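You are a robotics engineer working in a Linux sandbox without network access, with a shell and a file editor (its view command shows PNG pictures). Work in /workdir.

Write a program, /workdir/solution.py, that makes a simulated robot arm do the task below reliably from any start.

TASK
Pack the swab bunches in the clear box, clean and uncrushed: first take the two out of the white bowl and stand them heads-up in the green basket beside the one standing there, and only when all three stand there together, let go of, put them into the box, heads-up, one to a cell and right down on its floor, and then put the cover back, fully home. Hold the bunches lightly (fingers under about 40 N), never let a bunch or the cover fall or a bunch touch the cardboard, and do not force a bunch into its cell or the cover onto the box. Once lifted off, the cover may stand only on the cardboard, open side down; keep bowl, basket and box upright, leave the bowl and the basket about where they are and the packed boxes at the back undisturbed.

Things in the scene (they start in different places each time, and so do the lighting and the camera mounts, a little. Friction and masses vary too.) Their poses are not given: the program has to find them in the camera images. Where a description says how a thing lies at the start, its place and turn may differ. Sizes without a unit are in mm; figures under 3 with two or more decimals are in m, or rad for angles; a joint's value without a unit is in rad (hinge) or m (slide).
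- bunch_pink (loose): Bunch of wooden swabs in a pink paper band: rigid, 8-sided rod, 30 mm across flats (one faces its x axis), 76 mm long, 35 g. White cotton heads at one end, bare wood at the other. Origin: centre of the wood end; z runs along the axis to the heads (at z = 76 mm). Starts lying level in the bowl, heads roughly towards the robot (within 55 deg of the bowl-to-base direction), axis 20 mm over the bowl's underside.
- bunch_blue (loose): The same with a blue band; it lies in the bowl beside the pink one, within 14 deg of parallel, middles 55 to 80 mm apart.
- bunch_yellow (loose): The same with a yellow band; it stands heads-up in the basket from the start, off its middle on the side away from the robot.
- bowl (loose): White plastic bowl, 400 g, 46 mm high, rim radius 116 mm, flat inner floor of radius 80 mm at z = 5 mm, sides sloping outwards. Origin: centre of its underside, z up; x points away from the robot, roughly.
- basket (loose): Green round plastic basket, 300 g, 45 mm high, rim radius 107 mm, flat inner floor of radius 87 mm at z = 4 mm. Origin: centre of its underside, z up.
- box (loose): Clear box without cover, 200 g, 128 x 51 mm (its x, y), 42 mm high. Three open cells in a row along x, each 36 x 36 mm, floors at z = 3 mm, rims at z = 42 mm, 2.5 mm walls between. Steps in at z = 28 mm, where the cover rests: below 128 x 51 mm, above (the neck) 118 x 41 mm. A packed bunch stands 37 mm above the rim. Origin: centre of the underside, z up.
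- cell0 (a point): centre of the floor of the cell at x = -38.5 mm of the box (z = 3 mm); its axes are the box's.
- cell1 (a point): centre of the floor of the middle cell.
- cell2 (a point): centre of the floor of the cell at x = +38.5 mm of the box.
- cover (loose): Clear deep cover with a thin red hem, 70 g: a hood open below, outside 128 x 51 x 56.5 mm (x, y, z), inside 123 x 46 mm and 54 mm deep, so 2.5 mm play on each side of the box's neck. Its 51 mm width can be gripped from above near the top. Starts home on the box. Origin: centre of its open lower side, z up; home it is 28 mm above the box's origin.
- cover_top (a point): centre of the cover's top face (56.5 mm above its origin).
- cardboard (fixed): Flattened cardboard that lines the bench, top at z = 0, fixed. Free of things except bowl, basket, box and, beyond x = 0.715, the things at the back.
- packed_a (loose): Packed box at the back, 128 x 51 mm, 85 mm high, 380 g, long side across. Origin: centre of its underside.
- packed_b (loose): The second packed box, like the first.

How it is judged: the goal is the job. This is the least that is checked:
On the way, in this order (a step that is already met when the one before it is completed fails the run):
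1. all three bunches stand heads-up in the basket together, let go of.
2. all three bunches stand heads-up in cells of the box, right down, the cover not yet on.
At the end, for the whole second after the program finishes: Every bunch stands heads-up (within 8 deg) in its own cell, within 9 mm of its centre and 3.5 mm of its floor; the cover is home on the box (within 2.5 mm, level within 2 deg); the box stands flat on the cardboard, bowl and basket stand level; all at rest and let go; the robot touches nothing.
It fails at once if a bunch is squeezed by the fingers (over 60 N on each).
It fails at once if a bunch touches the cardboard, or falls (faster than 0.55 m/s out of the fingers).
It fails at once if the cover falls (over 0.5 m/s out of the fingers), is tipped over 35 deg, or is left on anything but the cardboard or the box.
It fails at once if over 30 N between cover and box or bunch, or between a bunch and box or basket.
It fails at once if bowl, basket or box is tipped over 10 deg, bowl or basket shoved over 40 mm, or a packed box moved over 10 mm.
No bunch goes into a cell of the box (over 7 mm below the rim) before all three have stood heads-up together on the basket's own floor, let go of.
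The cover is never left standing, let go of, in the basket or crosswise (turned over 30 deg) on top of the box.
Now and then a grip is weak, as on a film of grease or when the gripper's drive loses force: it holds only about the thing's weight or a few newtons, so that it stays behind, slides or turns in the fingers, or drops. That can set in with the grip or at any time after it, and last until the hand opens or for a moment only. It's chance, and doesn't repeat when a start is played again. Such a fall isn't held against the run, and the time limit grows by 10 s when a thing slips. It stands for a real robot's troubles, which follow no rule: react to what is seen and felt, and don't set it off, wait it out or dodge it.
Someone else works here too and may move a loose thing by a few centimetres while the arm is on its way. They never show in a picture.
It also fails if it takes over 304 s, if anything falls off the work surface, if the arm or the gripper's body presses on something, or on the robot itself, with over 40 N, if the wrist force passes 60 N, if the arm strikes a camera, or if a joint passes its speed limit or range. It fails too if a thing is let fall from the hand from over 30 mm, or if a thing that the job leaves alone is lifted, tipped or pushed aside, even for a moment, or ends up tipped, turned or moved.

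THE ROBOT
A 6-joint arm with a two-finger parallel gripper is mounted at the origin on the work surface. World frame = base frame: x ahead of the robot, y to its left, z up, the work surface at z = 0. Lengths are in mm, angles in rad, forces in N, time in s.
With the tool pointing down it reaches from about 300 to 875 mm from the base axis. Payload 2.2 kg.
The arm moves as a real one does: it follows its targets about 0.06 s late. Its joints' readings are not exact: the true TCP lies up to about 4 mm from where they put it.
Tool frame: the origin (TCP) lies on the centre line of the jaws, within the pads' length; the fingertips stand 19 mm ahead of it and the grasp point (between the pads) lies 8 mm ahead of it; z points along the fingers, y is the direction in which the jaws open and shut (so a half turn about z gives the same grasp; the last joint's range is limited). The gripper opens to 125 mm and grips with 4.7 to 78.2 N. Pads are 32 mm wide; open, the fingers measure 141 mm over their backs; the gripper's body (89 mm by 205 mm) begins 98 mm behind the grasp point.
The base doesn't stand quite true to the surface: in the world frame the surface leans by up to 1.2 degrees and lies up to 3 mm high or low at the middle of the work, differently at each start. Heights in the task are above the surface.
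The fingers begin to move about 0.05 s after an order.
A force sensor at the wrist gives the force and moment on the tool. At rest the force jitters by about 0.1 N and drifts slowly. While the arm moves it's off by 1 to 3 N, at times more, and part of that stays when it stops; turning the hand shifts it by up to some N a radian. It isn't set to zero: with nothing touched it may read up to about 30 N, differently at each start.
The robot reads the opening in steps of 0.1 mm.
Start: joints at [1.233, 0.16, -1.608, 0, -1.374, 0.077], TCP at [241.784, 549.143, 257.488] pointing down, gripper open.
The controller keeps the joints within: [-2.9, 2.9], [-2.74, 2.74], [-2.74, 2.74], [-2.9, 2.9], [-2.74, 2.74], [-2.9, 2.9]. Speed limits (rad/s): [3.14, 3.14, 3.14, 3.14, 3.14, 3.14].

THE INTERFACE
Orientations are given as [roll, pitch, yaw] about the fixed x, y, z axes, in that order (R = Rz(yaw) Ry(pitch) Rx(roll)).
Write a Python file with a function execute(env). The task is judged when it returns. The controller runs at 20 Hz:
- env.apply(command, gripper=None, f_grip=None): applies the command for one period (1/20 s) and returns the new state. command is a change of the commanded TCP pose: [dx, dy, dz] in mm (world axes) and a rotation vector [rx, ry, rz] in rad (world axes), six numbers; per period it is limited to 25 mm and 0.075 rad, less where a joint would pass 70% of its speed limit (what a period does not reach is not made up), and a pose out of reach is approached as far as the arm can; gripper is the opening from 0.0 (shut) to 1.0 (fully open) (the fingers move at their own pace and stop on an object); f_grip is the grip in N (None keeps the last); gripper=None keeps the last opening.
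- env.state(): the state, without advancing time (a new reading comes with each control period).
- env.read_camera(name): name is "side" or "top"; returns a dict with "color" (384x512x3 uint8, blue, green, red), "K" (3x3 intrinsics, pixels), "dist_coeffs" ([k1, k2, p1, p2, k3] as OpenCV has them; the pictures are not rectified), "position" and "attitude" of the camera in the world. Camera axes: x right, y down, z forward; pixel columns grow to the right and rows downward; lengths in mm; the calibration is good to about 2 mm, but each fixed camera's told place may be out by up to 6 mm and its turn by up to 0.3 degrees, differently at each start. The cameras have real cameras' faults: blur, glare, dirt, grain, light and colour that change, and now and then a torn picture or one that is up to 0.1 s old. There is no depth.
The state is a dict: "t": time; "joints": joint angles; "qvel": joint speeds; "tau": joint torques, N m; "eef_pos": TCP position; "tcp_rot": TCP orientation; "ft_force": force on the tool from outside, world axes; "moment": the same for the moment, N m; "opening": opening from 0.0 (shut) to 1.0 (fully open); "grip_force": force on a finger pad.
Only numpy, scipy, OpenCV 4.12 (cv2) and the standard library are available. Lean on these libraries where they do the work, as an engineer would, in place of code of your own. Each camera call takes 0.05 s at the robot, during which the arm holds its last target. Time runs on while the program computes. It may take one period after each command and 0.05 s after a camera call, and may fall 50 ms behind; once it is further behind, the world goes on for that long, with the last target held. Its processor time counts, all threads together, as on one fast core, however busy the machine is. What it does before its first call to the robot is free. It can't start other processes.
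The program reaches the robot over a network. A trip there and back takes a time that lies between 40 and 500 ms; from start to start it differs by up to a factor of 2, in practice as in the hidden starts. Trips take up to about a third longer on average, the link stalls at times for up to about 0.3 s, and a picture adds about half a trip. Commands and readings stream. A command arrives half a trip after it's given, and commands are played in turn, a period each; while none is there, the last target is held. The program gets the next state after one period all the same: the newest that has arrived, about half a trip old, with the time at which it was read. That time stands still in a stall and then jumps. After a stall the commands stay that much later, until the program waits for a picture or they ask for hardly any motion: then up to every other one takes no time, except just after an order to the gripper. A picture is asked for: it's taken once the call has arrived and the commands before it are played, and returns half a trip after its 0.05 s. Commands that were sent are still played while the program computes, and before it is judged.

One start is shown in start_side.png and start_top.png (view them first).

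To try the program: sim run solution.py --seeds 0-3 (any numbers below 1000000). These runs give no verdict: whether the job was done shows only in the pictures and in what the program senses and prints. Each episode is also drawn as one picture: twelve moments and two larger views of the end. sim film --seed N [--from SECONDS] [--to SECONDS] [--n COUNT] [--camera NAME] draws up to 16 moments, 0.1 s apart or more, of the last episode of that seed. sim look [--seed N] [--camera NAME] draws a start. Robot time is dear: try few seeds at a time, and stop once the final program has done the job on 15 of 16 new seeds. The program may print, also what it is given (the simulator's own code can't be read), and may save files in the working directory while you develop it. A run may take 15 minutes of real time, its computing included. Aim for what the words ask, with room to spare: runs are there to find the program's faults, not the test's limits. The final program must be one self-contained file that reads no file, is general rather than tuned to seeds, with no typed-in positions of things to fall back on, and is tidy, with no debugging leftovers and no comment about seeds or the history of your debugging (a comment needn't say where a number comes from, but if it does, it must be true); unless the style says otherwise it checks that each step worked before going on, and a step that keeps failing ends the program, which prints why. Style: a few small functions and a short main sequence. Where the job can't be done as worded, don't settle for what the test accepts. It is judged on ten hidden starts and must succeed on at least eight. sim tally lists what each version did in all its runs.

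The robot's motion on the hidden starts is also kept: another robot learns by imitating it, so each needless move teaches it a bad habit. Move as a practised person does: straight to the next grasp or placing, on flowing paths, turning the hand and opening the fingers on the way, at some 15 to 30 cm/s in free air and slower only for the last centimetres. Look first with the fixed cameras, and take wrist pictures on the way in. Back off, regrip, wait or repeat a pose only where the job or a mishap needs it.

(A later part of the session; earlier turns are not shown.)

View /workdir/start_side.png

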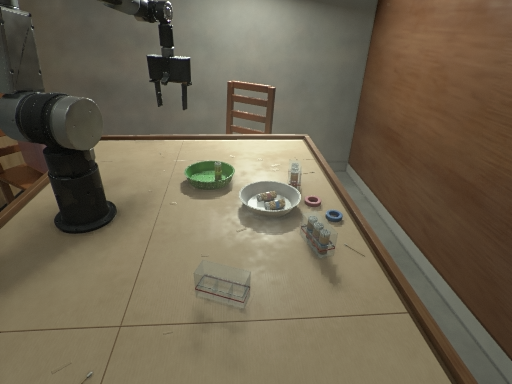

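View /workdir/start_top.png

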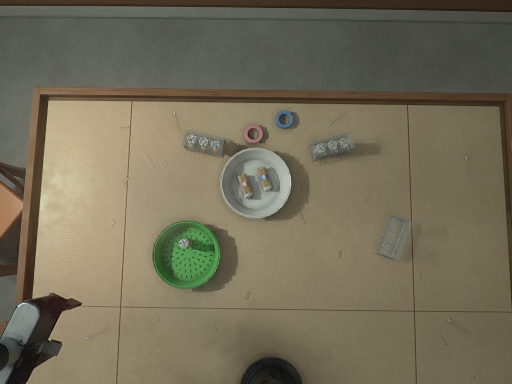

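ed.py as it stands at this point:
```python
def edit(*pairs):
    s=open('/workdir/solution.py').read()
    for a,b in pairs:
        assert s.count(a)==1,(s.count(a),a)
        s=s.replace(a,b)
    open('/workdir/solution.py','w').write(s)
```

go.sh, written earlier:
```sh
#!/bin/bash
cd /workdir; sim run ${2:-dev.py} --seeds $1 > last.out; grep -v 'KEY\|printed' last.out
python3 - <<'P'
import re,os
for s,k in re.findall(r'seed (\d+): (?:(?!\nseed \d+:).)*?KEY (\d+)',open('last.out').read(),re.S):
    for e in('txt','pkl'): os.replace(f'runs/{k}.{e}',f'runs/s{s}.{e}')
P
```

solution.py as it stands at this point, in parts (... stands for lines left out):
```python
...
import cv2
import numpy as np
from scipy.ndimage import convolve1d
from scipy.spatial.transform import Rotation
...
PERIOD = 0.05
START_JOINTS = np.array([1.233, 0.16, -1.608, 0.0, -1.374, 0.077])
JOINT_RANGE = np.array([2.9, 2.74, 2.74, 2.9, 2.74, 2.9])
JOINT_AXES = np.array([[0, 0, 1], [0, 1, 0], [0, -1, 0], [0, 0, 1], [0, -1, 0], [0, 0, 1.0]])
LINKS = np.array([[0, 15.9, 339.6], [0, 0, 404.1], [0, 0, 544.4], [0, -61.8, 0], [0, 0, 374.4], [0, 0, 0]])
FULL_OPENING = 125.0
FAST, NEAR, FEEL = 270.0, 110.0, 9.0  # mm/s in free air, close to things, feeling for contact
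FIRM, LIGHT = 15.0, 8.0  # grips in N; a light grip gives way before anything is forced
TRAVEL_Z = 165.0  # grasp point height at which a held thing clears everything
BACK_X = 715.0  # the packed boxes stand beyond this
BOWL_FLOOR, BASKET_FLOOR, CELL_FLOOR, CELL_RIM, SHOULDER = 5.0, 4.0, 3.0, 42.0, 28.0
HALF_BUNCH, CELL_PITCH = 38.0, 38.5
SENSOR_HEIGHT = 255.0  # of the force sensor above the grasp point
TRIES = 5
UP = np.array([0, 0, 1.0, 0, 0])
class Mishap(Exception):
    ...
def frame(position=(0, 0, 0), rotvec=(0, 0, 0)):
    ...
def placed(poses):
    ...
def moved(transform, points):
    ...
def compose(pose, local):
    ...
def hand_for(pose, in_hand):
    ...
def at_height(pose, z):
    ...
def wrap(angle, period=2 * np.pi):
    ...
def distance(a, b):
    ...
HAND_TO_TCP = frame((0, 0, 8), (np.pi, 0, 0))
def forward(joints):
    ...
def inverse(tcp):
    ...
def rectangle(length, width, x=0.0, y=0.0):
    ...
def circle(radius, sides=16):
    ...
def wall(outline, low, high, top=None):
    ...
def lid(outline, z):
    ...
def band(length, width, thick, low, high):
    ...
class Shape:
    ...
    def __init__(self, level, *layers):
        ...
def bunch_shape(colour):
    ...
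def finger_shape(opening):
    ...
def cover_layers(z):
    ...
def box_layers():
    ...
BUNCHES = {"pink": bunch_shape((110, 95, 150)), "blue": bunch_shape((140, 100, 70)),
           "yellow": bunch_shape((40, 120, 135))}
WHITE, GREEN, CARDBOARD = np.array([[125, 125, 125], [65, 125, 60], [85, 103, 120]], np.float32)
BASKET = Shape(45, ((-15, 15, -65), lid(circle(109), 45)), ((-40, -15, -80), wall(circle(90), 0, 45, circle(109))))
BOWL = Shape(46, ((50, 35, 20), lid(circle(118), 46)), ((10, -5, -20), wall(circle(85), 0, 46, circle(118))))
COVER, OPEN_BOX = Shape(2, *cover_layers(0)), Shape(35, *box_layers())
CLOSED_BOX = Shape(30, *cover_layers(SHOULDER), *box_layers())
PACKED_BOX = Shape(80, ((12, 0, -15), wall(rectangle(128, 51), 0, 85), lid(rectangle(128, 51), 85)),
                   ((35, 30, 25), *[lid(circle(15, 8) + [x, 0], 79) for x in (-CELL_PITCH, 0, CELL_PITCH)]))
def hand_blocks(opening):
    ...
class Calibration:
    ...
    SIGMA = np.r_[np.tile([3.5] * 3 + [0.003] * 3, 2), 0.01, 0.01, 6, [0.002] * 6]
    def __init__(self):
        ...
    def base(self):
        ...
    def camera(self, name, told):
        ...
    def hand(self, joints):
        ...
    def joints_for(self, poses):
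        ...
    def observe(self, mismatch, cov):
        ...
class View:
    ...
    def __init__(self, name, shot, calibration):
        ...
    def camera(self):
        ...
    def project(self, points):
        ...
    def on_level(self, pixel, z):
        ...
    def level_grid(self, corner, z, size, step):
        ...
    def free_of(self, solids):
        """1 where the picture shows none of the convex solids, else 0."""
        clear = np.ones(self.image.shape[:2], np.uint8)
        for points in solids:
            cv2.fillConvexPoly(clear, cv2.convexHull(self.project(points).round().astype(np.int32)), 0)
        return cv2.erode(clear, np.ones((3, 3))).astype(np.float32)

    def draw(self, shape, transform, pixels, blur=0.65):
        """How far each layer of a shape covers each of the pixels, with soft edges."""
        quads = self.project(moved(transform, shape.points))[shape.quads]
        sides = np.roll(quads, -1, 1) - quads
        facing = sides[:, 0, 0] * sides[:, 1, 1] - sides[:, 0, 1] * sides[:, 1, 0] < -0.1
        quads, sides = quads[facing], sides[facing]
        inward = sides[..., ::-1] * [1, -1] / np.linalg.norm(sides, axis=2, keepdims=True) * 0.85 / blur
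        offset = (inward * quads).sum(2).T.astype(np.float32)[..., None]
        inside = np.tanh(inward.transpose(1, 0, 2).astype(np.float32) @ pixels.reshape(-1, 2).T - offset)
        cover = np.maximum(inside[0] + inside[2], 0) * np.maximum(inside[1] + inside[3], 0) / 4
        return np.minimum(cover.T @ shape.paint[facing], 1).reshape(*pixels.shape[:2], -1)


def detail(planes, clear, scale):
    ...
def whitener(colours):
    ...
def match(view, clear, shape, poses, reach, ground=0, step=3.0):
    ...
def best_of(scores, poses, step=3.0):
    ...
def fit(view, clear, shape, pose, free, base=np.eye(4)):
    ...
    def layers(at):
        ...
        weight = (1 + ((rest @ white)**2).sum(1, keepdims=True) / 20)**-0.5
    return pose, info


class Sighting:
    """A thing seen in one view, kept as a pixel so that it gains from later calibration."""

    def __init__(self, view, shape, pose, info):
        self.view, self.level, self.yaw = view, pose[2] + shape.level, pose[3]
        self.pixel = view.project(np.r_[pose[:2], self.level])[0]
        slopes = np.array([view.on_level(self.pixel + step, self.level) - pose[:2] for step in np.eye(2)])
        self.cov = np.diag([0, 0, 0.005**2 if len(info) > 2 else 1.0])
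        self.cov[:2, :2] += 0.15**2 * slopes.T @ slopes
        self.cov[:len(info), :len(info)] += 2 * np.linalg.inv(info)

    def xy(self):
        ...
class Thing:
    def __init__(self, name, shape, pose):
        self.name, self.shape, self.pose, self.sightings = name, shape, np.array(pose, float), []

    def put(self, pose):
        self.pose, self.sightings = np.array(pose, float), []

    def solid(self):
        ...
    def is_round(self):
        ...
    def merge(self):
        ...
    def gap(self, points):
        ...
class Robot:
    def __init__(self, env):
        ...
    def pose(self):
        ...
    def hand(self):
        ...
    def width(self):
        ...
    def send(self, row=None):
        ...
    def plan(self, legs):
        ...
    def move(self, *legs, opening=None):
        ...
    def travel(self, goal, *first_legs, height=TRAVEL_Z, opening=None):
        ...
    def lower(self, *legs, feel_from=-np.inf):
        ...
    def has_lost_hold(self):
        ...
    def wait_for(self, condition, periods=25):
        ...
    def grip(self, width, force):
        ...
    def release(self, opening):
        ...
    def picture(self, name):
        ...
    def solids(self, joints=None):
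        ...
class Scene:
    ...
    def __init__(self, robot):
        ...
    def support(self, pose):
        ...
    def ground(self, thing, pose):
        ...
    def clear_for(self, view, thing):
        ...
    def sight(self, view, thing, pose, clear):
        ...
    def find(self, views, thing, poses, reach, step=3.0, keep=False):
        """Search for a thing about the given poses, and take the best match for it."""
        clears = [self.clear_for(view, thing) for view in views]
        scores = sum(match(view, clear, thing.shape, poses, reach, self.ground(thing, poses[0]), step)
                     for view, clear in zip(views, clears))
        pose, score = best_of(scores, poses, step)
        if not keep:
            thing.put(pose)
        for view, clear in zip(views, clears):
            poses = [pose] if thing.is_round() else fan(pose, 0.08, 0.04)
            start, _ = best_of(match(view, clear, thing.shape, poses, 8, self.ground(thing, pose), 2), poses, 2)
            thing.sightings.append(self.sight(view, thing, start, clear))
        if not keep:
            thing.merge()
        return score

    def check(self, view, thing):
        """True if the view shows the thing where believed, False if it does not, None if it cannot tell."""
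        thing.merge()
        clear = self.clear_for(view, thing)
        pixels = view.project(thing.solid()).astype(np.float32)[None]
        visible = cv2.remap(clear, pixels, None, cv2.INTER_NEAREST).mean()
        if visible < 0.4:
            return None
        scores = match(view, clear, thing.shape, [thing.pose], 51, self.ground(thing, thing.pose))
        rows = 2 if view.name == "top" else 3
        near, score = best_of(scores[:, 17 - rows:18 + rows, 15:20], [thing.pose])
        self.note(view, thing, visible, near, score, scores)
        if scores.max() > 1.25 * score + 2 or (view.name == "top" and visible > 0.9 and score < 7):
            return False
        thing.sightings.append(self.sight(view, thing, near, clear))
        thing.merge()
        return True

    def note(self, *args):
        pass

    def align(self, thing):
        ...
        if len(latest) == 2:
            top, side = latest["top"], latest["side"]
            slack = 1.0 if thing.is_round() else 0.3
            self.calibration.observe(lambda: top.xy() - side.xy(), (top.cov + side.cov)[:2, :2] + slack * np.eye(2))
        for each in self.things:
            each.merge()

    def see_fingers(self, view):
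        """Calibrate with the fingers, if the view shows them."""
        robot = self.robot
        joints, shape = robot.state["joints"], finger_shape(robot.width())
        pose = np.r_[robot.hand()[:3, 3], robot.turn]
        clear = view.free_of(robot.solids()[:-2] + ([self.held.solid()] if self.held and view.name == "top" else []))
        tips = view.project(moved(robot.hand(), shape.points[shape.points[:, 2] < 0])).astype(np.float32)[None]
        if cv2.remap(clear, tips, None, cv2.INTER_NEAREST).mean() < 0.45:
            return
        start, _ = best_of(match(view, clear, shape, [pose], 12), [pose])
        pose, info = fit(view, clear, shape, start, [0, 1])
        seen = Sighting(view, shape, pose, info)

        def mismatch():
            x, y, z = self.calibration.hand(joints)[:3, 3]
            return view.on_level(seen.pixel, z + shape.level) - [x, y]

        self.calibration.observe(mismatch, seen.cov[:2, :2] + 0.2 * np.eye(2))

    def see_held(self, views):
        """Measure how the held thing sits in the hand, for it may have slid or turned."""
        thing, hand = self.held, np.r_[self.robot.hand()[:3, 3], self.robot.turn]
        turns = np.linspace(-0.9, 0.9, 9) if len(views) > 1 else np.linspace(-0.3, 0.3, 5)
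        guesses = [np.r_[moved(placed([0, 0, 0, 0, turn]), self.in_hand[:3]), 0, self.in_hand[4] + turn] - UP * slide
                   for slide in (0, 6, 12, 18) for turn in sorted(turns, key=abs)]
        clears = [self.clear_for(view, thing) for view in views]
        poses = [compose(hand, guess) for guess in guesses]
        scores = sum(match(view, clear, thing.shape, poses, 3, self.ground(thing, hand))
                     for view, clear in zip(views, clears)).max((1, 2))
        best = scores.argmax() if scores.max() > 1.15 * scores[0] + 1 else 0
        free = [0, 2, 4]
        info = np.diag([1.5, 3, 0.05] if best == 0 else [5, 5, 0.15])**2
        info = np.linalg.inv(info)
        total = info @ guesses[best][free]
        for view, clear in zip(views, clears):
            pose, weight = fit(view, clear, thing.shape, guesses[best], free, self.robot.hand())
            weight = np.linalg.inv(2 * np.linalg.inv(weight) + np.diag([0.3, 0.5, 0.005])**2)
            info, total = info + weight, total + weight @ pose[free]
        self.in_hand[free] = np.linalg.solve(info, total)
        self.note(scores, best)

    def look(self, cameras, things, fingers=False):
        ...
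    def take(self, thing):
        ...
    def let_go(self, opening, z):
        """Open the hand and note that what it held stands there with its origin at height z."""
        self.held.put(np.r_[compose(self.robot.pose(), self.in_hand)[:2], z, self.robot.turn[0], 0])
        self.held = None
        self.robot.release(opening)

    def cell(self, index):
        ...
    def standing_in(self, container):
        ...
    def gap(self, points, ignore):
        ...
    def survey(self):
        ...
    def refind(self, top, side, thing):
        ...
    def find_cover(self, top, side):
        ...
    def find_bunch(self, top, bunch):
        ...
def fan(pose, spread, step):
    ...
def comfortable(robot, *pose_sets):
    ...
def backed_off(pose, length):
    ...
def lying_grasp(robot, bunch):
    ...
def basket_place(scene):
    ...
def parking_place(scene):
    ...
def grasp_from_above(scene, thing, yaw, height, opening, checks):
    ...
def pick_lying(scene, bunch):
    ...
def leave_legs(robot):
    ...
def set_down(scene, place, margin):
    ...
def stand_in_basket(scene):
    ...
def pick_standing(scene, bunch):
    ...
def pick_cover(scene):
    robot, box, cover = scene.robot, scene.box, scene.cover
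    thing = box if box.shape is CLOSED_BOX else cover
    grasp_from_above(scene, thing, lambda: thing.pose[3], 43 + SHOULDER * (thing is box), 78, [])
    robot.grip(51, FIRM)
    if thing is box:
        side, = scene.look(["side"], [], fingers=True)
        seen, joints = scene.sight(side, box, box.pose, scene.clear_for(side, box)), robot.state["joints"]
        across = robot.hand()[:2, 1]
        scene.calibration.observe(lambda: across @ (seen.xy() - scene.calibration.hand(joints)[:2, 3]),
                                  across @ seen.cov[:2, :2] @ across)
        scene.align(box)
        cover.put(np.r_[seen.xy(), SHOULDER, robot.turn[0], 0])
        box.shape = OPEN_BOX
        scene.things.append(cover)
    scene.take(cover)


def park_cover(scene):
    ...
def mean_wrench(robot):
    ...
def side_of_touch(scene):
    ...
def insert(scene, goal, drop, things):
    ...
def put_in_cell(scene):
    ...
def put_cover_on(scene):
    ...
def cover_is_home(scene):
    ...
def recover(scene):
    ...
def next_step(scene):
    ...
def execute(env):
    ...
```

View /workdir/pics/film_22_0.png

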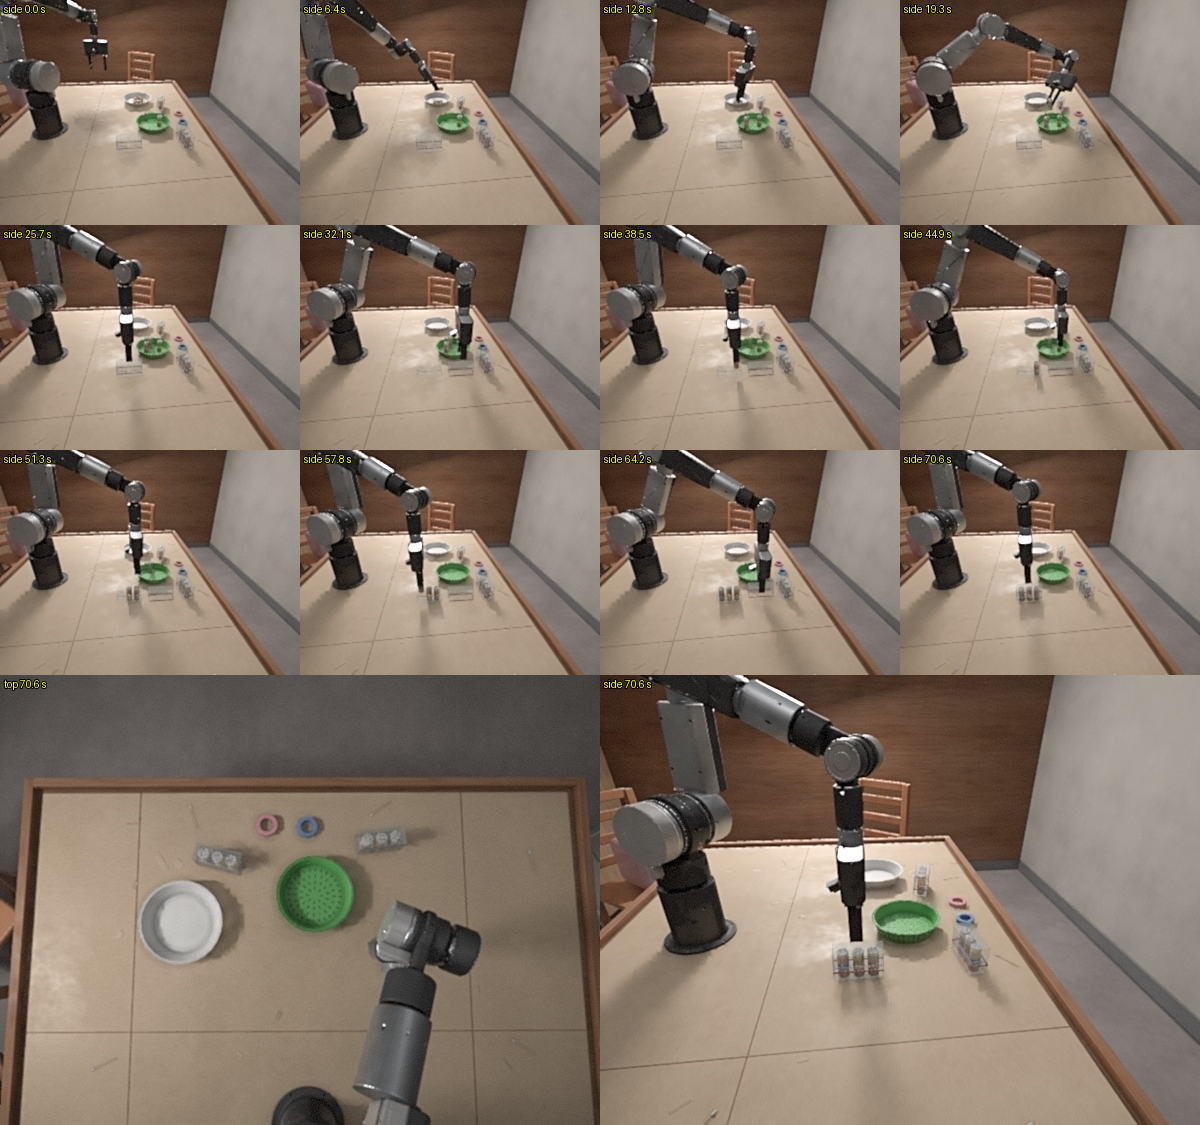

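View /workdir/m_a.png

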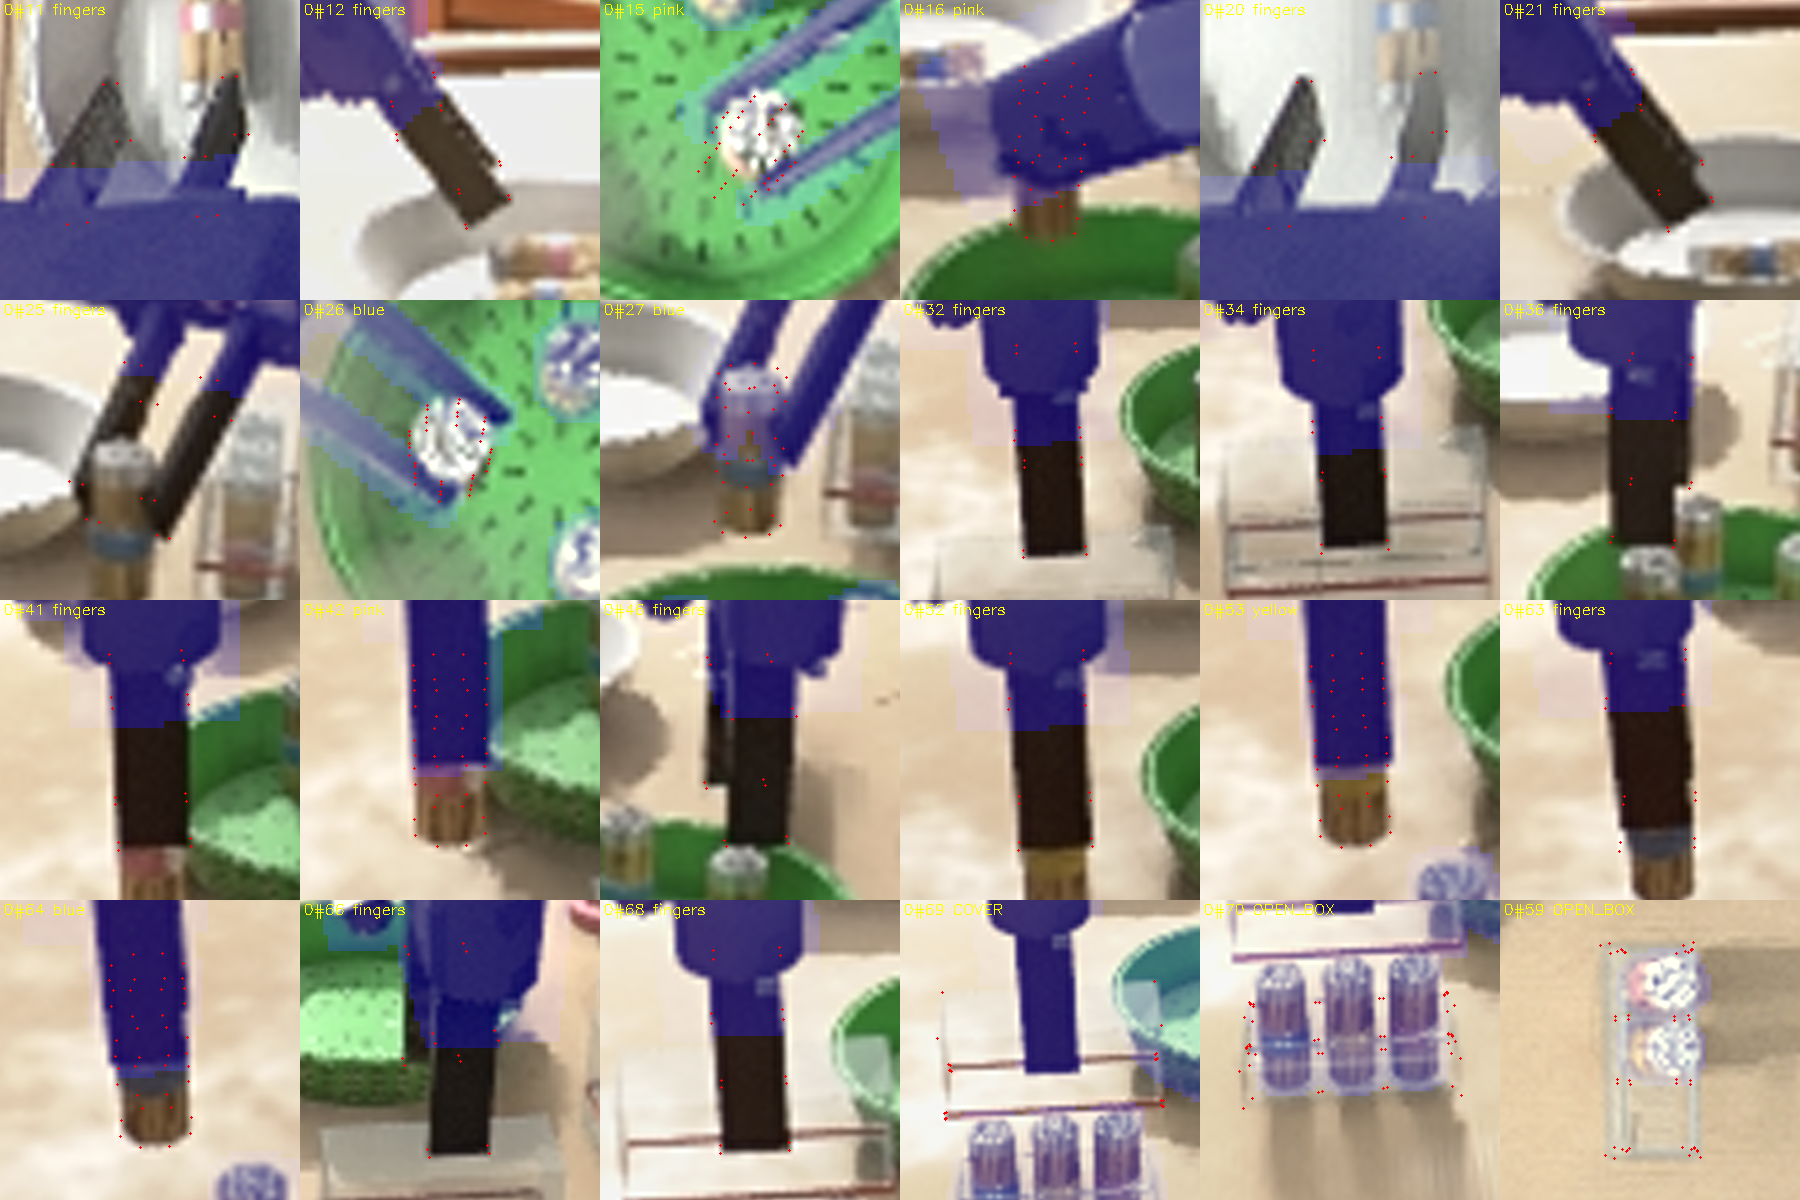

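```bash
cd /workdir; python3 - <<'E'
from ed import edit
edit(('''    def __init__(self, view, shape, pose, info):
''','''    def __init__(self, view, shape, pose, info, jitter=0.15):
'''),("0.15**2 * slopes.T","jitter**2 * slopes.T"),
("seen = Sighting(view, shape, pose, info)","seen = Sighting(view, shape, pose, info, jitter=0.35)"),
('''        self.name, self.shape, self.pose, self.sightings = name, shape, np.array(pose, float), []

    def put(self, pose):
        self.pose, self.sightings = np.array(pose, float), []
''','''        self.name, self.shape = name, shape
        self.put(pose)

    def put(self, pose, left_at=None):
        """Forget the sightings; `left_at` are the joints with which the hand has just let go of it."""
        self.pose, self.sightings, self.left_at = np.array(pose, float), [], left_at
'''),
('''        pixels = view.project(thing.solid()).astype(np.float32)[None]
        visible = cv2.remap(clear, pixels, None, cv2.INTER_NEAREST).mean()
''','''        visible = view.share_in(clear, thing.solid())
'''),
('''    def draw(self, shape''','''    def share_in(self, clear, points):
        """The share of the points that fall on clear pixels."""
        return cv2.remap(clear, self.project(points).astype(np.float32)[None], None, cv2.INTER_NEAREST).mean()

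    def draw(self, shape'''),
('''        thing.sightings.append(self.sight(view, thing, near, clear))
        thing.merge()
''','''        thing.sightings.append(self.sight(view, thing, near, clear))
        if view.name == "top" and thing.left_at is not None:
            self.centred(thing.sightings[-1], thing.left_at, 0.8 if thing.is_round() else 0.2)
            thing.left_at = None
            self.align(thing)
        thing.merge()
'''),
('''    def see_fingers(self''','''    def centred(self, sighting, joints, slack):
        """Calibrate with a thing that is known to be midway between the jaws at the given joints."""
        across = self.calibration.hand(joints)[:2, 1]
        self.calibration.observe(lambda: across @ (sighting.xy() - self.calibration.hand(joints)[:2, 3]),
                                 across @ sighting.cov[:2, :2] @ across + slack**2)

    def see_fingers(self'''),
('''        clear = view.free_of(robot.solids()[:-2] + ([self.held.solid()] if self.held and view.name == "top" else []))
        tips = view.project(moved(robot.hand(), shape.points[shape.points[:, 2] < 0])).astype(np.float32)[None]
        if cv2.remap(clear, tips, None, cv2.INTER_NEAREST).mean() < 0.45:
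''','''        clear = view.free_of(robot.solids()[:-2] + ([self.held.solid()] if self.held in self.bunches else []))
        if view.share_in(clear, moved(robot.hand(), shape.points[shape.points[:, 2] < 0])) < 0.45:
'''),
('''        clears = [self.clear_for(view, thing) for view in views]
        poses = [compose''','''        views = [view for view in views if view.share_in(self.clear_for(view, thing), thing.solid()) > 0.15]
        if not views:
            return
        clears = [self.clear_for(view, thing) for view in views]
        poses = [compose'''),
('''self.robot.turn[0], 0])
        self.held = None''','''self.robot.turn[0], 0],
                      self.robot.state["joints"])
        self.held = None'''),
('''        seen, joints = scene.sight(side, box, box.pose, scene.clear_for(side, box)), robot.state["joints"]
        across = robot.hand()[:2, 1]
        scene.calibration.observe(lambda: across @ (seen.xy() - scene.calibration.hand(joints)[:2, 3]),
                                  across @ seen.cov[:2, :2] @ across)
''','''        seen = scene.sight(side, box, box.pose, scene.clear_for(side, box))
        scene.centred(seen, robot.state["joints"], 0.1)
'''))
E
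./go.sh 1-5; for s in 1 2 3 4 5; do echo == $s; grep '!!\|STEP\|take\|lower\|held\|False\|Error\|observe' runs/s$s.txt | cut -c1-110 | sed 's/ q \[.*//'| awk '/STEP/{printf "\n"} {printf "%s |",$0}' | sed 's/  */ /g'; done
```

```text
seed 1: ran (77.4 s, 1.32 s of it while the program computed)
  peaks (forces smoothed over 0.04 s; joint_speed as a share of its limit): {'wrist_N': 10.34, 'joint_speed': 0.39}
    Done: the bunches are packed and the cover is home.
seed 2: ran (71.02 s, 1.13 s of it while the program computed)
  peaks (forces smoothed over 0.04 s; joint_speed as a share of its limit): {'wrist_N': 14.34, 'joint_speed': 0.41}
    Done: the bunches are packed and the cover is home.
seed 3: ran (79.18 s, 1.26 s of it while the program computed)
  peaks (forces smoothed over 0.04 s; joint_speed as a share of its limit): {'wrist_N': 15.4, 'joint_speed': 0.38}
    Done: the bunches are packed and the cover is home.
seed 4: ran (95.54 s, 2.92 s of it while the program computed)
  peaks (forces smoothed over 0.04 s; joint_speed as a share of its limit): {'wrist_N': 21.53, 'joint_speed': 0.42}
    14 s, pick_lying: pink is not where it was
    38 s, pick_standing: pink is not where it was
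    43 s, pick_standing: pink is not where it was
    48 s, pick_standing: pink is not where it was
    53 s, pick_standing: pink is not where it was
    Done: the bunches are packed and the cover is home.
seed 5: ran (77.93 s, 1.16 s of it while the program computed)
  peaks (forces smoothed over 0.04 s; joint_speed as a share of its limit): {'wrist_N': 11.54, 'joint_speed': 0.41}
    Done: the bunches are packed and the cover is home.
seed 1 drawn, picture: /workdir/pics/film_27_1.png
seed 2 drawn, picture: /workdir/pics/film_27_2.png
seed 3 drawn, picture: /workdir/pics/film_27_3.png
seed 4 drawn, picture: /workdir/pics/film_27_4.png
seed 5 drawn, picture: /workdir/pics/film_27_5.png
5 run
== 1
 0.4 observe [-7.12 17.75] +- [ 7.69 22.53] chi2 1.5 | 0.5 observe [-0.88 4.54] +- [2.36 6.98] chi2 0.6 | 0.8 observe [ 1.17 -2.3 ] +- [1.72 2.77] chi2 1.1 |
 0.8 STEP pick_lying ['pink'] | 4.3 observe [-0.93 7.35] +- [4.03 4.76] chi2 2.5 | 4.3 observe [ 0.52 -4.84] +- [2.06 8.44] chi2 0.5 | 5.8 lower False [575.37 23.69 27. 4.84 -30. ] last leg z 27.0 | 6.1 take pink [ 9.49 0. -13.56 0. -60. ] w 29.9 |
 6.1 STEP stand_in_basket [] | 10.4 heldscores 15.370466 15.747398 0 | 10.4 held [ 9.05 0. -10.83 0. -60.29] 526ms | 11.8 lower True [470.59 335.89 61.88 164.05 60.29] last leg z 48.2 |
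 12.1 STEP pick_lying ['blue'] | 16.5 observe [-1.76 0.52] +- [1.8 1.74] chi2 1.1 | 16.5 observe [ 0.71 -1.37] +- [1.6 3.4] chi2 0.4 | 16.5 observe [-3.28] +- [2.34] chi2 2.0 | 18.0 lower False [591.71 -41.62 27. 2.12 -30. ] last leg z 27.0 | 18.4 take blue [ 9.49 0. -13.56 0. -60. ] w 29.9 |
 18.4 STEP stand_in_basket [] | 22.4 heldscores 19.622066 19.622066 0 | 22.4 held [ 9.35 0. -13.04 0. -60.83] 302ms | 23.8 lower True [436.9 395.2 61.01 140.91 60.83] last leg z 49.5 |
 24.1 STEP pick_cover [] | 27.6 observe [ 2.16 -1.45] +- [1.45 2.68] chi2 2.6 | 28.9 lower False [ 519.67 -198.56 71. 16.84 0. ] last leg z 71.0 | 29.6 observe [ 1.54 -1.51] +- [1.38 2.38] chi2 1.7 | 29.6 observe [0.76] +- [1.47] chi2 0.3 | 29.6 observe [ 0.67 -0.38] +- [1.13 1.34] chi2 0.4 | 29.6 take cover [ -0.51 0. -42.32 0. 0. ] w 51.1 |
 29.6 STEP park_cover [] | 31.8 lower True [ 354.94 -198.56 43.64 16.84 0. ] last leg z 34.3 |
 32.2 STEP pick_standing ['pink'] | 35.5 observe [1.68 7.35] +- [2.16 5.65] chi2 2.3 | 36.8 lower False [477.33 336.38 63. 29.04 0. ] last leg z 63.0 | 37.2 take pink [ -0. 0. -21. 0. -0.] w 29.9 | 37.4 observe [0.14] +- [1.1] chi2 0.0 |
 37.4 STEP put_in_cell [] | 40.6 heldscores 10.803649 10.803649 0 | 40.6 held [ -0.94 0. -19.38 0. 0.06] 86ms | 43.1 lower True [ 556.86 -187.59 59.79 17.04 -0.06] last leg z 55.4 | 43.6 observe [-1.02] +- [1.34] chi2 0.6 |
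 43.6 STEP pick_standing ['yellow'] | 47.0 observe [1.32 2.82] +- [1.99 5.88] chi2 0.6 | 48.3 lower False [527.81 377.53 63. 0. 0. ] last leg z 63.0 | 48.7 take yellow [ -0. 0. -21. 0. 0.] w 30.2 | 49.0 observe [-1.68] +- [1.13] chi2 2.2 |
 49.0 STEP put_in_cell [] | 52.4 heldscores 13.105007 13.105007 0 | 52.4 held [ 1.33 0. -20.13 0. 1.98] 135ms | 54.8 lower True [ 517.11 -199.74 60.55 17.35 -1.98] last leg z 56.1 |
 55.4 STEP pick_standing ['blue'] | 58.8 observe [0.29 2.91] +- [1.92 5.66] chi2 0.3 | 60.1 lower False [444.17 390.87 63. 5.9 0. ] last leg z 63.0 | 60.4 take blue [ -0. 0. -21. 0. -0.] w 29.9 | 60.7 observe [-1.5] +- [1.11] chi2 1.8 |
 60.7 STEP put_in_cell [] | 64.2 heldscores 11.458895 11.458895 0 | 64.2 held [ -0.11 0. -18.75 0. 0.22] 163ms | 66.7 lower True [ 482.57 -210.4 59.53 17.44 -0.22] last leg z 54.7 |
 67.2 STEP pick_cover [] | 69.0 observe [ 2.07 -1.18] +- [1.4 2.2] chi2 2.3 | 70.3 lower False [ 355. -198.66 43. 17.05 0. ] last leg z 43.0 | 70.7 take cover [ -0. 0. -43. 0. 0.] w 50.9 |
 70.7 STEP put_cover_on [] | 72.5 observe [ 1.39 -0.98] +- [1.24 2.22] chi2 1.5 | 72.6 heldscores 14.429445 15.528447 0 | 72.6 held [ -0.23 0. -39.69 0. -0.43] 275ms | 74.5 lower True [ 519.25 -198.78 68.88 17.57 0.43] last leg z 62.7 |
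 75.9 STEP None None | 75.9 !! Done: the bunches are packed and the cover is home. |== 2
 0.6 observe [ 2.68 -3.19] +- [ 7.56 18.65] chi2 0.2 | 0.6 observe [ 0.55 -1.17] +- [2.45 6.96] chi2 0.1 | 0.9 observe [-0.41 4.58] +- [1.94 4.15] chi2 1.2 |
 1.0 STEP pick_lying ['pink'] | 3.7 observe [1.83 2.22] +- [4.04 5.19] chi2 0.4 | 3.7 observe [-0.18 12.85] +- [ 2.57 11.51] chi2 1.2 | 4.9 lower True [538.63 315.19 27.96 -6.13 -33. ] last leg z 27.0 | 5.7 take pink [ 6.94 0. -16.98 0. -57. ] w 30.2 |
 5.7 STEP stand_in_basket [] | 8.8 heldscores 7.606696 7.606696 0 | 8.8 held [ 7.34 0. -14.02 0. -54.33] 195ms | 10.7 lower True [649.49 -32.57 58.73 -56.68 54.33] last leg z 49.1 |
 11.0 STEP pick_lying ['blue'] | 14.4 observe [2.43 2.54] +- [1.78 1.75] chi2 4.2 | 14.4 observe [ 0.99 -1.18] +- [1.95 5.14] chi2 0.3 | 14.4 observe [3.59] +- [1.89] chi2 3.6 | 16.0 lower False [528.52 239.69 27. -0.13 -33. ] last leg z 27.0 | 16.3 take blue [ 8.77 0. -14.04 0. -57. ] w 30.0 |
 16.3 STEP stand_in_basket [] | 20.0 heldscores 20.285461 20.285461 0 | 20.0 held [ 12.22 0. -14.37 0. -59.77] 256ms | 22.1 lower True [645.9 44.69 59.86 57.76 59.77] last leg z 52.8 |
 22.5 STEP pick_cover [] | 25.2 observe [ 3.18 -0.67] +- [1.82 3.22] chi2 3.1 | 26.6 lower False [ 493.31 -233.55 71. -20.32 0. ] last leg z 71.0 | 27.3 observe [ 0.77 -6.15] +- [1.45 2.31] chi2 7.3 | 27.3 observe [-1.85] +- [1.73] chi2 1.1 | 27.3 observe [-0.51 -0.15] +- [1.14 1.38] chi2 0.2 | 27.3 take cover [ -1.17 0. -43.23 0. 0. ] w 51.1 |
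 27.3 STEP park_cover [] | 29.9 lower True [ 330. -231.63 42.75 -20.32 0. ] last leg z 35.2 |
 30.3 STEP pick_standing ['pink'] | 33.2 observe [ 1.36 -2.68] +- [1.6 3.22] chi2 2.0 | 34.4 lower False [652.94 -31.05 63. -11.68 0. ] last leg z 63.0 | 34.9 take pink [ -0. 0. -21. 0. 0.] w 29.9 | 35.2 observe [-0.13] +- [1.16] chi2 0.0 |
 35.2 STEP put_in_cell [] | 37.4 heldscores 5.4489155 5.4489155 0 | 37.4 held [ -0.97 0. -19.1 0. -0.41] 91ms | 40.0 lower True [ 530.47 -245.05 59.79 -20.38 0.41] last leg z 55.1 | 40.7 observe [-1.68] +- [1.31] chi2 1.7 |
 40.7 STEP pick_standing ['yellow'] | 43.1 observe [1.14 0.12] +- [1.71 3.33] chi2 0.5 | 44.5 lower False [718.64 4.79 63. 0. 0. ] last leg z 63.0 | 44.8 take yellow [ -0. 0. -21. 0. 0.] w 30.9 | 45.1 observe [-1.26] +- [1.16] chi2 1.2 |
 45.1 STEP put_in_cell [] | 47.6 heldscores 5.049236 6.3559904 0 | 47.6 held [ -0.87 0. -16.95 0. -1.68] 138ms | 49.9 lower True [ 494.18 -231.62 59.03 -20.47 1.68] last leg z 52.9 |
 50.5 STEP pick_standing ['blue'] | 52.9 observe [1.7 2.64] +- [1.59 3.31] chi2 1.4 | 54.2 lower False [645.15 39.1 63. -32.25 0. ] last leg z 63.0 | 54.6 take blue [ -0. 0. -21. 0. 0.] w 29.9 | 54.9 observe [-0.79] +- [1.12] chi2 0.5 |
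 54.9 STEP put_in_cell [] | 57.5 heldscores 11.021453 11.021453 0 | 57.5 held [ 0.02 0. -19.68 0. 0.57] 144ms | 60.1 lower True [ 456.75 -217.49 59.63 -20.47 -0.57] last leg z 55.7 |
 60.7 STEP pick_cover [] | 62.5 observe [1.66 0.75] +- [1.4 2.15] chi2 1.8 | 63.9 lower False [ 328.71 -230.69 43. -20.47 0. ] last leg z 43.0 | 64.2 take cover [ -0. 0. -43. 0. 0.] w 50.9 |
 64.2 STEP put_cover_on [] | 66.2 observe [-0.43 -0.88] +- [1.21 2.04] chi2 0.3 | 66.2 heldscores 23.6128 23.6128 0 | 66.2 held [ -0.76 0. -43.87 0. 0.01] 251ms | 68.0 lower True [ 493.66 -231.19 73.33 -20.55 -0.01] last leg z 66.9 |
 69.5 STEP None None | 69.5 !! Done: the bunches are packed and the cover is home. |== 3
 0.5 observe [-1.49 12.91] +- [ 7.75 22.99] chi2 0.4 | 0.6 observe [0.49 0.65] +- [2.12 5.08] chi2 0.1 | 0.8 observe [ 0.07 -0.82] +- [1.84 3.11] chi2 0.1 |
 0.9 STEP pick_lying ['pink'] | 4.2 observe [ 0.31 -4.82] +- [3.98 4.85] chi2 1.0 | 4.2 observe [ 2.59 -0.79] +- [2.27 9.89] chi2 1.3 | 5.7 lower False [510.52 86.58 27. 12.32 -30. ] last leg z 27.0 | 6.1 take pink [ 9.49 0. -13.56 0. -60. ] w 29.9 |
 6.1 STEP stand_in_basket [] | 10.1 heldscores 17.951963 18.250835 0 | 10.1 held [ 10.71 0. -13.25 0. -61.16] 533ms | 11.8 lower True [550.49 289.92 61.05 144.94 61.16] last leg z 50.8 |
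 12.1 STEP pick_lying ['blue'] | 16.4 observe [ 0.7 -0.68] +- [1.76 1.75] chi2 0.3 | 16.4 observe [ 5.46 -12.72] +- [1.89 4.94] chi2 13.7 | 16.4 observe [-0.37] +- [1.95] chi2 0.0 | 18.0 lower False [528.36 25.83 27. 9.53 -30. ] last leg z 27.0 | 18.4 take blue [ 9.49 0. -13.56 0. -60. ] w 29.9 |
 18.4 STEP stand_in_basket [] | 22.4 heldscores 15.848704 16.910889 0 | 22.4 held [ 11.24 0. -13.38 0. -62.14] 275ms | 24.4 lower True [515.17 348.05 58.65 144.94 62.14] last leg z 51.2 |
 24.7 STEP pick_cover [] | 28.0 observe [0.83 5.78] +- [1.52 3.17] chi2 3.6 | 29.3 lower False [ 488.45 -192.76 71. 30.71 0. ] last leg z 71.0 | 30.0 observe [0.99 1.49] +- [1.42 2.58] chi2 0.8 | 30.0 observe [-1.04] +- [1.43] chi2 0.5 | 30.0 observe [ 0.56 -0.18] +- [1.15 1.38] chi2 0.3 | 30.0 take cover [ 0.18 0. -43.8 0. 0. ] w 51.1 |
 30.0 STEP park_cover [] | 33.1 lower True [ 323.41 -192.05 39.48 30.71 0. ] last leg z 35.8 |
 33.4 STEP pick_standing ['pink'] | 36.8 observe [0.99 4.16] +- [2.04 5.44] chi2 0.7 | 38.0 lower False [554.96 288.73 63. 9.93 0. ] last leg z 63.0 | 38.4 take pink [ -0. 0. -21. 0. -0.] w 29.9 | 38.6 observe [0.03] +- [1.08] chi2 0.0 |
 38.6 STEP put_in_cell [] | 41.6 observe [0.42 1.01] +- [1.36 2.91] chi2 0.2 | 41.7 heldscores 9.12444 9.12444 0 | 41.7 held [ 0.66 0. -18.91 0. 0.28] 88ms | 44.1 lower True [ 520.97 -173. 59.64 30.5 -0.28] last leg z 54.9 | 44.7 observe [-0.66] +- [1.32] chi2 0.2 |
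 44.7 STEP pick_standing ['yellow'] | 47.9 observe [0.69 3.26] +- [2.08 5.61] chi2 0.4 | 49.2 lower False [608.47 337.23 63. 45. 0. ] last leg z 63.0 | 49.6 take yellow [ -0. 0. -21. 0. 0.] w 30.7 | 49.9 observe [-1.65] +- [1.23] chi2 1.8 |
 49.9 STEP put_in_cell [] | 53.2 observe [0.63 4.62] +- [1.28 2.93] chi2 2.6 | 53.3 heldscores 11.605624 11.605624 0 | 53.3 held [ -0.07 0. -17.73 0. 0.59] 152ms | 55.9 lower True [ 488.32 -192.15 57.39 30.58 -0.59] last leg z 53.7 |
 56.5 STEP pick_standing ['blue'] | 59.8 observe [0.54 4.5 ] +- [1.91 5.34] chi2 0.7 | 61.1 lower False [521.66 344.76 63. 9.93 0. ] last leg z 63.0 | 61.5 take blue [ -0. 0. -21. 0. -0.] w 29.9 | 61.8 observe [-1.23] +- [1.12] chi2 1.2 |
 61.8 STEP put_in_cell [] | 65.2 observe [ 0.6 11.36] +- [1.23 2.59] chi2 19.4 | 65.2 heldscores 12.202919 12.202919 0 | 65.2 held [ 0.61 0. -19.07 0. -1.14] 108ms | 68.0 lower True [ 455.14 -211.86 58.52 30.52 1.14] last leg z 55.1 |
 68.7 STEP pick_cover [] | 70.5 observe [1.73 0.15] +- [1.36 2.21] chi2 1.7 | 71.8 lower False [ 324.16 -193.17 43. 30.63 0. ] last leg z 43.0 | 72.2 take cover [ -0. 0. -43. 0. 0.] w 50.9 |
 72.2 STEP put_cover_on [] | 74.2 observe [ 0.09 -0.92] +- [1.21 2.28] chi2 0.2 | 74.3 heldscores 13.145277 14.162075 0 | 74.3 held [ -0.85 0. -46.74 0. -0.26] 268ms | 76.2 lower True [ 489.1 -191.68 74.85 30.64 0.26] last leg z 69.7 |
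 77.7 STEP None None | 77.7 !! Done: the bunches are packed and the cover is home. |== 4
 0.6 observe [-1.99 -3.88] +- [ 7.36 18.13] chi2 0.1 | 0.6 observe [ 2.3 -1.87] +- [2.29 6. ] chi2 1.1 | 0.9 observe [-0.25 -2.48] +- [1.71 3.41] chi2 0.6 |
 0.9 STEP pick_lying ['pink'] | 3.8 observe [-3.82 1.65] +- [4.03 5.2 ] chi2 1.0 | 3.8 observe [-6.23 14.76] +- [ 2.6 11.46] chi2 7.1 | 5.1 lower True [567.81 273.86 31.02 -23.79 -33. ] last leg z 27.0 | 6.0 take pink [ 5.22 0. -19.51 0. -57. ] w 30.0 |
 6.0 STEP stand_in_basket [] | 9.1 heldscores 9.168895 9.168895 0 | 9.1 held [ 6.37 0. -17.42 0. -52.04] 195ms | 10.4 lower True [651.64 -61.77 69.28 -57.92 52.04] last leg z 50.7 |
 10.8 STEP pick_lying ['blue'] | 14.1 observe [1.74 3.45] +- [1.72 1.79] chi2 5.1 | 14.1 observe [-7.41 18.71] +- [2.13 5.73] chi2 21.1 | 14.1 check top pink False [646.43 -53.46 42. -57.92 0. ] 11ms | 14.1 !! 14 s, pick_lying: pink is not where it was | 16.8 check top pink False [645.57 -55.01 42. -57.92 0. ] 11ms |
 16.9 STEP pick_lying ['blue'] | 19.0 observe [-0.14 1.09] +- [1.58 1.54] chi2 0.5 | 19.0 observe [-7.26 17.35] +- [2.11 5.78] chi2 19.5 | 20.1 lower True [545.15 202.73 30.01 -17.23 -33. ] last leg z 27.0 | 20.9 take blue [ 5.94 0. -18.78 0. -57. ] w 30.0 |
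 20.9 STEP stand_in_basket [] | 24.7 heldscores 6.214467 7.784116 0 | 24.7 held [ 4. 0. -17.44 0. -56.8 ] 254ms | 25.9 lower True [ 616.84 14.74 65.9 -126.87 56.8 ] last leg z 47.9 |
 26.3 STEP pick_cover [] | 29.9 observe [ 5.2 -10.17] +- [1.93 3.92] chi2 13.9 | 31.1 lower False [ 490.59 -138.7 71. 20.74 0. ] last leg z 71.0 | 31.9 observe [ 1.23 -7.12] +- [1.57 2.77] chi2 7.1 | 31.9 observe [0.39] +- [2.14] chi2 0.0 | 31.9 observe [ 0.17 -0.63] +- [1.18 1.51] chi2 0.2 | 31.9 take cover [ -0.33 0. -41.49 0. 0. ] w 51.1 |
 31.9 STEP park_cover [] | 34.6 lower True [ 326.08 -137.96 42.2 20.74 0. ] last leg z 33.5 |
 35.0 STEP pick_standing ['pink'] | 37.8 observe [ 0.7 -3.95] +- [1.66 3.45] chi2 2.0 | 37.8 check side pink False [656.4 -63. 42. -57.92 0. ] 13ms | 37.8 !! 38 s, pick_standing: pink is not where it was | 40.5 observe [1.76] +- [1.27] chi2 1.9 | 40.6 check top blue False [ 623.93 24.89 42. -126.87 0. ] 6ms |
 40.8 STEP pick_standing ['pink'] | 43.0 observe [ 0.58 -3.52] +- [1.61 3.34] chi2 1.6 | 43.0 check side pink False [656.1 -63.67 42. -57.92 0. ] 14ms | 43.0 !! 43 s, pick_standing: pink is not where it was |
 46.0 STEP pick_standing ['pink'] | 48.3 observe [ 0.75 -1.61] +- [1.57 3.25] chi2 0.7 | 48.3 check side pink False [656.1 -63.74 42. -57.92 0. ] 25ms | 48.3 !! 48 s, pick_standing: pink is not where it was |
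 51.1 STEP pick_standing ['pink'] | 53.4 observe [ 0.43 -1.84] +- [1.55 3.23] chi2 0.5 | 53.4 check side pink False [655.97 -63.76 42. -57.92 0. ] 21ms | 53.4 !! 53 s, pick_standing: pink is not where it was |
 56.2 STEP pick_standing ['pink'] | 58.6 observe [ 0.35 -1.17] +- [1.52 3.12] chi2 0.3 | 59.9 lower False [655.84 -63.47 63. 32.09 0. ] last leg z 63.0 | 60.3 take pink [ 0. 0. -21. 0. 0.] w 29.9 |
 60.6 STEP put_in_cell [] | 62.5 heldscores 4.8528323 4.8619385 0 | 62.5 held [ 1.96 0. -20.62 0. 1.75] 154ms | 64.8 lower True [ 523.25 -126.6 62.89 20.95 -1.75] last leg z 56.6 |
 65.4 STEP pick_standing ['yellow'] | 67.5 observe [ 0.33 -3.73] +- [1.57 3.11] chi2 1.8 | 68.8 lower False [702.29 -11.78 63. 0. 0. ] last leg z 63.0 | 69.2 take yellow [ -0. 0. -21. 0. 0.] w 31.4 | 69.5 observe [-2.44] +- [1.19] chi2 4.2 |
 69.5 STEP put_in_cell [] | 71.8 heldscores 8.028267 8.028267 0 | 71.8 held [ 0.2 0. -21.43 0. 1.16] 171ms | 74.1 lower True [ 489.39 -139.24 63.75 20.95 -1.16] last leg z 57.4 |
 74.7 STEP pick_standing ['blue'] | 76.9 observe [1.56 1.19] +- [1.53 3.39] chi2 1.0 | 78.2 lower False [624.11 11.67 63. 8.14 0. ] last leg z 63.0 | 78.6 take blue [ -0. 0. -21. 0. -0.] w 30.0 | 79.0 observe [-2.] +- [1.14] chi2 3.1 |
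 79.0 STEP put_in_cell [] | 81.2 heldscores 7.7135305 7.7135305 0 | 81.2 held [ 0.65 0. -19.99 0. 0.37] 122ms | 83.3 lower True [ 453.5 -152.73 63.05 20.91 -0.37] last leg z 56.0 |
 84.0 STEP pick_cover [] | 85.9 observe [ 1.57 -1.75] +- [1.55 2.6 ] chi2 1.2 | 87.1 lower False [ 326.32 -137.47 43. 20.53 0. ] last leg z 43.0 | 87.5 take cover [ -0. 0. -43. 0. 0.] w 50.9 |
 87.5 STEP put_cover_on [] | 89.5 observe [ 0.15 -3.71] +- [1.3 2.48] chi2 2.2 | 89.5 heldscores 18.573372 18.573372 0 | 89.5 held [ -1.05 0. -41.95 0. 0.37] 274ms | 92.5 lower False [ 490.44 -138.51 64.96 21.01 -0.37] last leg z 65.0 |
 94.0 STEP None None | 94.0 !! Done: the bunches are packed and the cover is home. |== 5
 0.5 observe [ 1.06 -12.68] +- [ 7.77 22.95] chi2 0.4 | 0.6 observe [-1.24 7.22] +- [2.29 6.44] chi2 2.0 | 0.9 observe [-0.67 5.38] +- [2.04 3.69] chi2 2.2 |
 1.0 STEP pick_lying ['pink'] | 4.7 observe [-1.21 -0.87] +- [4.27 4.66] chi2 0.1 | 4.7 observe [ 0.03 10.22] +- [2.56 8.53] chi2 1.6 | 6.3 lower False [658.83 -15.57 27. -18.15 -33. ] last leg z 27.0 | 6.6 take pink [ 8.77 0. -14.04 0. -57. ] w 29.9 |
 6.6 STEP stand_in_basket [] | 9.6 heldscores 18.646519 18.646519 0 | 9.6 held [ 10.79 0. -11.65 0. -53.19] 534ms | 11.1 lower True [578.16 238.91 60.98 -33.07 53.19] last leg z 50.6 |
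 11.4 STEP pick_lying ['blue'] | 14.4 observe [ 1.77 -1.45] +- [1.92 1.85] chi2 1.3 | 14.4 observe [0.45 1. ] +- [1.69 3.48] chi2 0.1 | 14.4 observe [3.09] +- [1.77] chi2 3.0 | 16.0 lower False [638.02 -78.21 27. -18.69 -30. ] last leg z 27.0 | 16.3 take blue [ 9.49 0. -13.56 0. -60. ] w 29.9 |
 16.3 STEP stand_in_basket [] | 20.2 heldscores 27.081142 28.727531 0 | 20.2 held [ 9.37 0. -15.6 0. -61.51] 434ms | 21.7 lower True [572.32 316.41 61.85 104.42 61.51] last leg z 50.7 |
 22.0 STEP pick_cover [] | 25.4 observe [ 2.13 -3.63] +- [1.59 2.72] chi2 3.7 | 26.7 lower False [ 452.61 -280.71 71. 12.3 0. ] last leg z 71.0 | 27.4 observe [ 1.13 -6.89] +- [1.33 2.11] chi2 11.3 | 27.4 observe [0.15] +- [1.55] chi2 0.0 | 27.4 observe [0.18 0.36] +- [1.12 1.28] chi2 0.1 | 27.4 take cover [ -0.1 0. -41.87 0. 0. ] w 50.9 |
 27.4 STEP park_cover [] | 30.2 lower True [ 618.32 -419.81 40.49 12.3 0. ] last leg z 33.9 |
 30.6 STEP pick_standing ['pink'] | 34.4 observe [3.85 7.06] +- [2.01 4.96] chi2 4.9 | 35.7 lower False [578.2 242.1 63. 11.94 0. ] last leg z 63.0 | 36.0 take pink [ -0. 0. -21. 0. 0.] w 29.9 | 36.3 observe [0.41] +- [1.22] chi2 0.1 |
 36.3 STEP put_in_cell [] | 39.6 heldscores 9.966222 9.966222 0 | 39.6 held [ -0.59 0. -18.69 0. 0.11] 141ms | 42.8 lower False [ 491.02 -272.15 54.69 12.4 -0.11] last leg z 54.7 | 43.4 observe [-1.61] +- [1.56] chi2 1.1 |
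 43.4 STEP pick_standing ['yellow'] | 46.7 observe [2.03 4.41] +- [1.96 4.99] chi2 1.4 | 48.0 lower False [648.87 276.52 63. 0. 0. ] last leg z 63.0 | 48.4 take yellow [ -0. 0. -21. 0. 0.] w 31.4 | 48.6 observe [-1.42] +- [1.11] chi2 1.6 |
 48.6 STEP put_in_cell [] | 52.1 heldscores 6.5135064 6.690957 0 | 52.1 held [ -0.67 0. -17.77 0. 0.37] 117ms | 54.7 lower True [ 453.06 -280.6 59.45 12.57 -0.37] last leg z 53.8 |
 55.4 STEP pick_standing ['blue'] | 58.9 observe [1.58 3.76] +- [1.86 4.87] chi2 1.1 | 60.2 lower False [576.81 307.65 63. 14.42 0. ] last leg z 63.0 | 60.5 take blue [ -0. 0. -21. 0. 0.] w 29.9 | 60.9 observe [-0.99] +- [1.11] chi2 0.8 |
 60.9 STEP put_in_cell [] | 64.4 heldscores 9.239066 9.239066 0 | 64.4 held [ -0.44 0. -18.05 0. -0.49] 72ms | 66.8 lower True [ 415.6 -288.92 58.81 12.87 0.49] last leg z 54.0 |
 67.3 STEP pick_cover [] | 69.5 observe [-1.3 -1.28] +- [1.33 1.71] chi2 1.3 | 70.8 lower False [ 617.66 -422.14 43. 12.38 0. ] last leg z 43.0 | 71.1 take cover [ -0. 0. -43. 0. 0.] w 50.9 |
 71.1 STEP put_cover_on [] | 73.2 observe [1.52 1.85] +- [1.17 1.89] chi2 2.7 | 73.2 heldscores 27.58302 27.58302 0 | 73.2 held [ 1.28 0. -42.34 0. 0.02] 110ms | 75.1 lower True [ 451.56 -280.98 71.53 12.99 -0.02] last leg z 65.3 |
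 76.5 STEP None None | 76.5 !! Done: the bunches are packed and the cover is home. |
```

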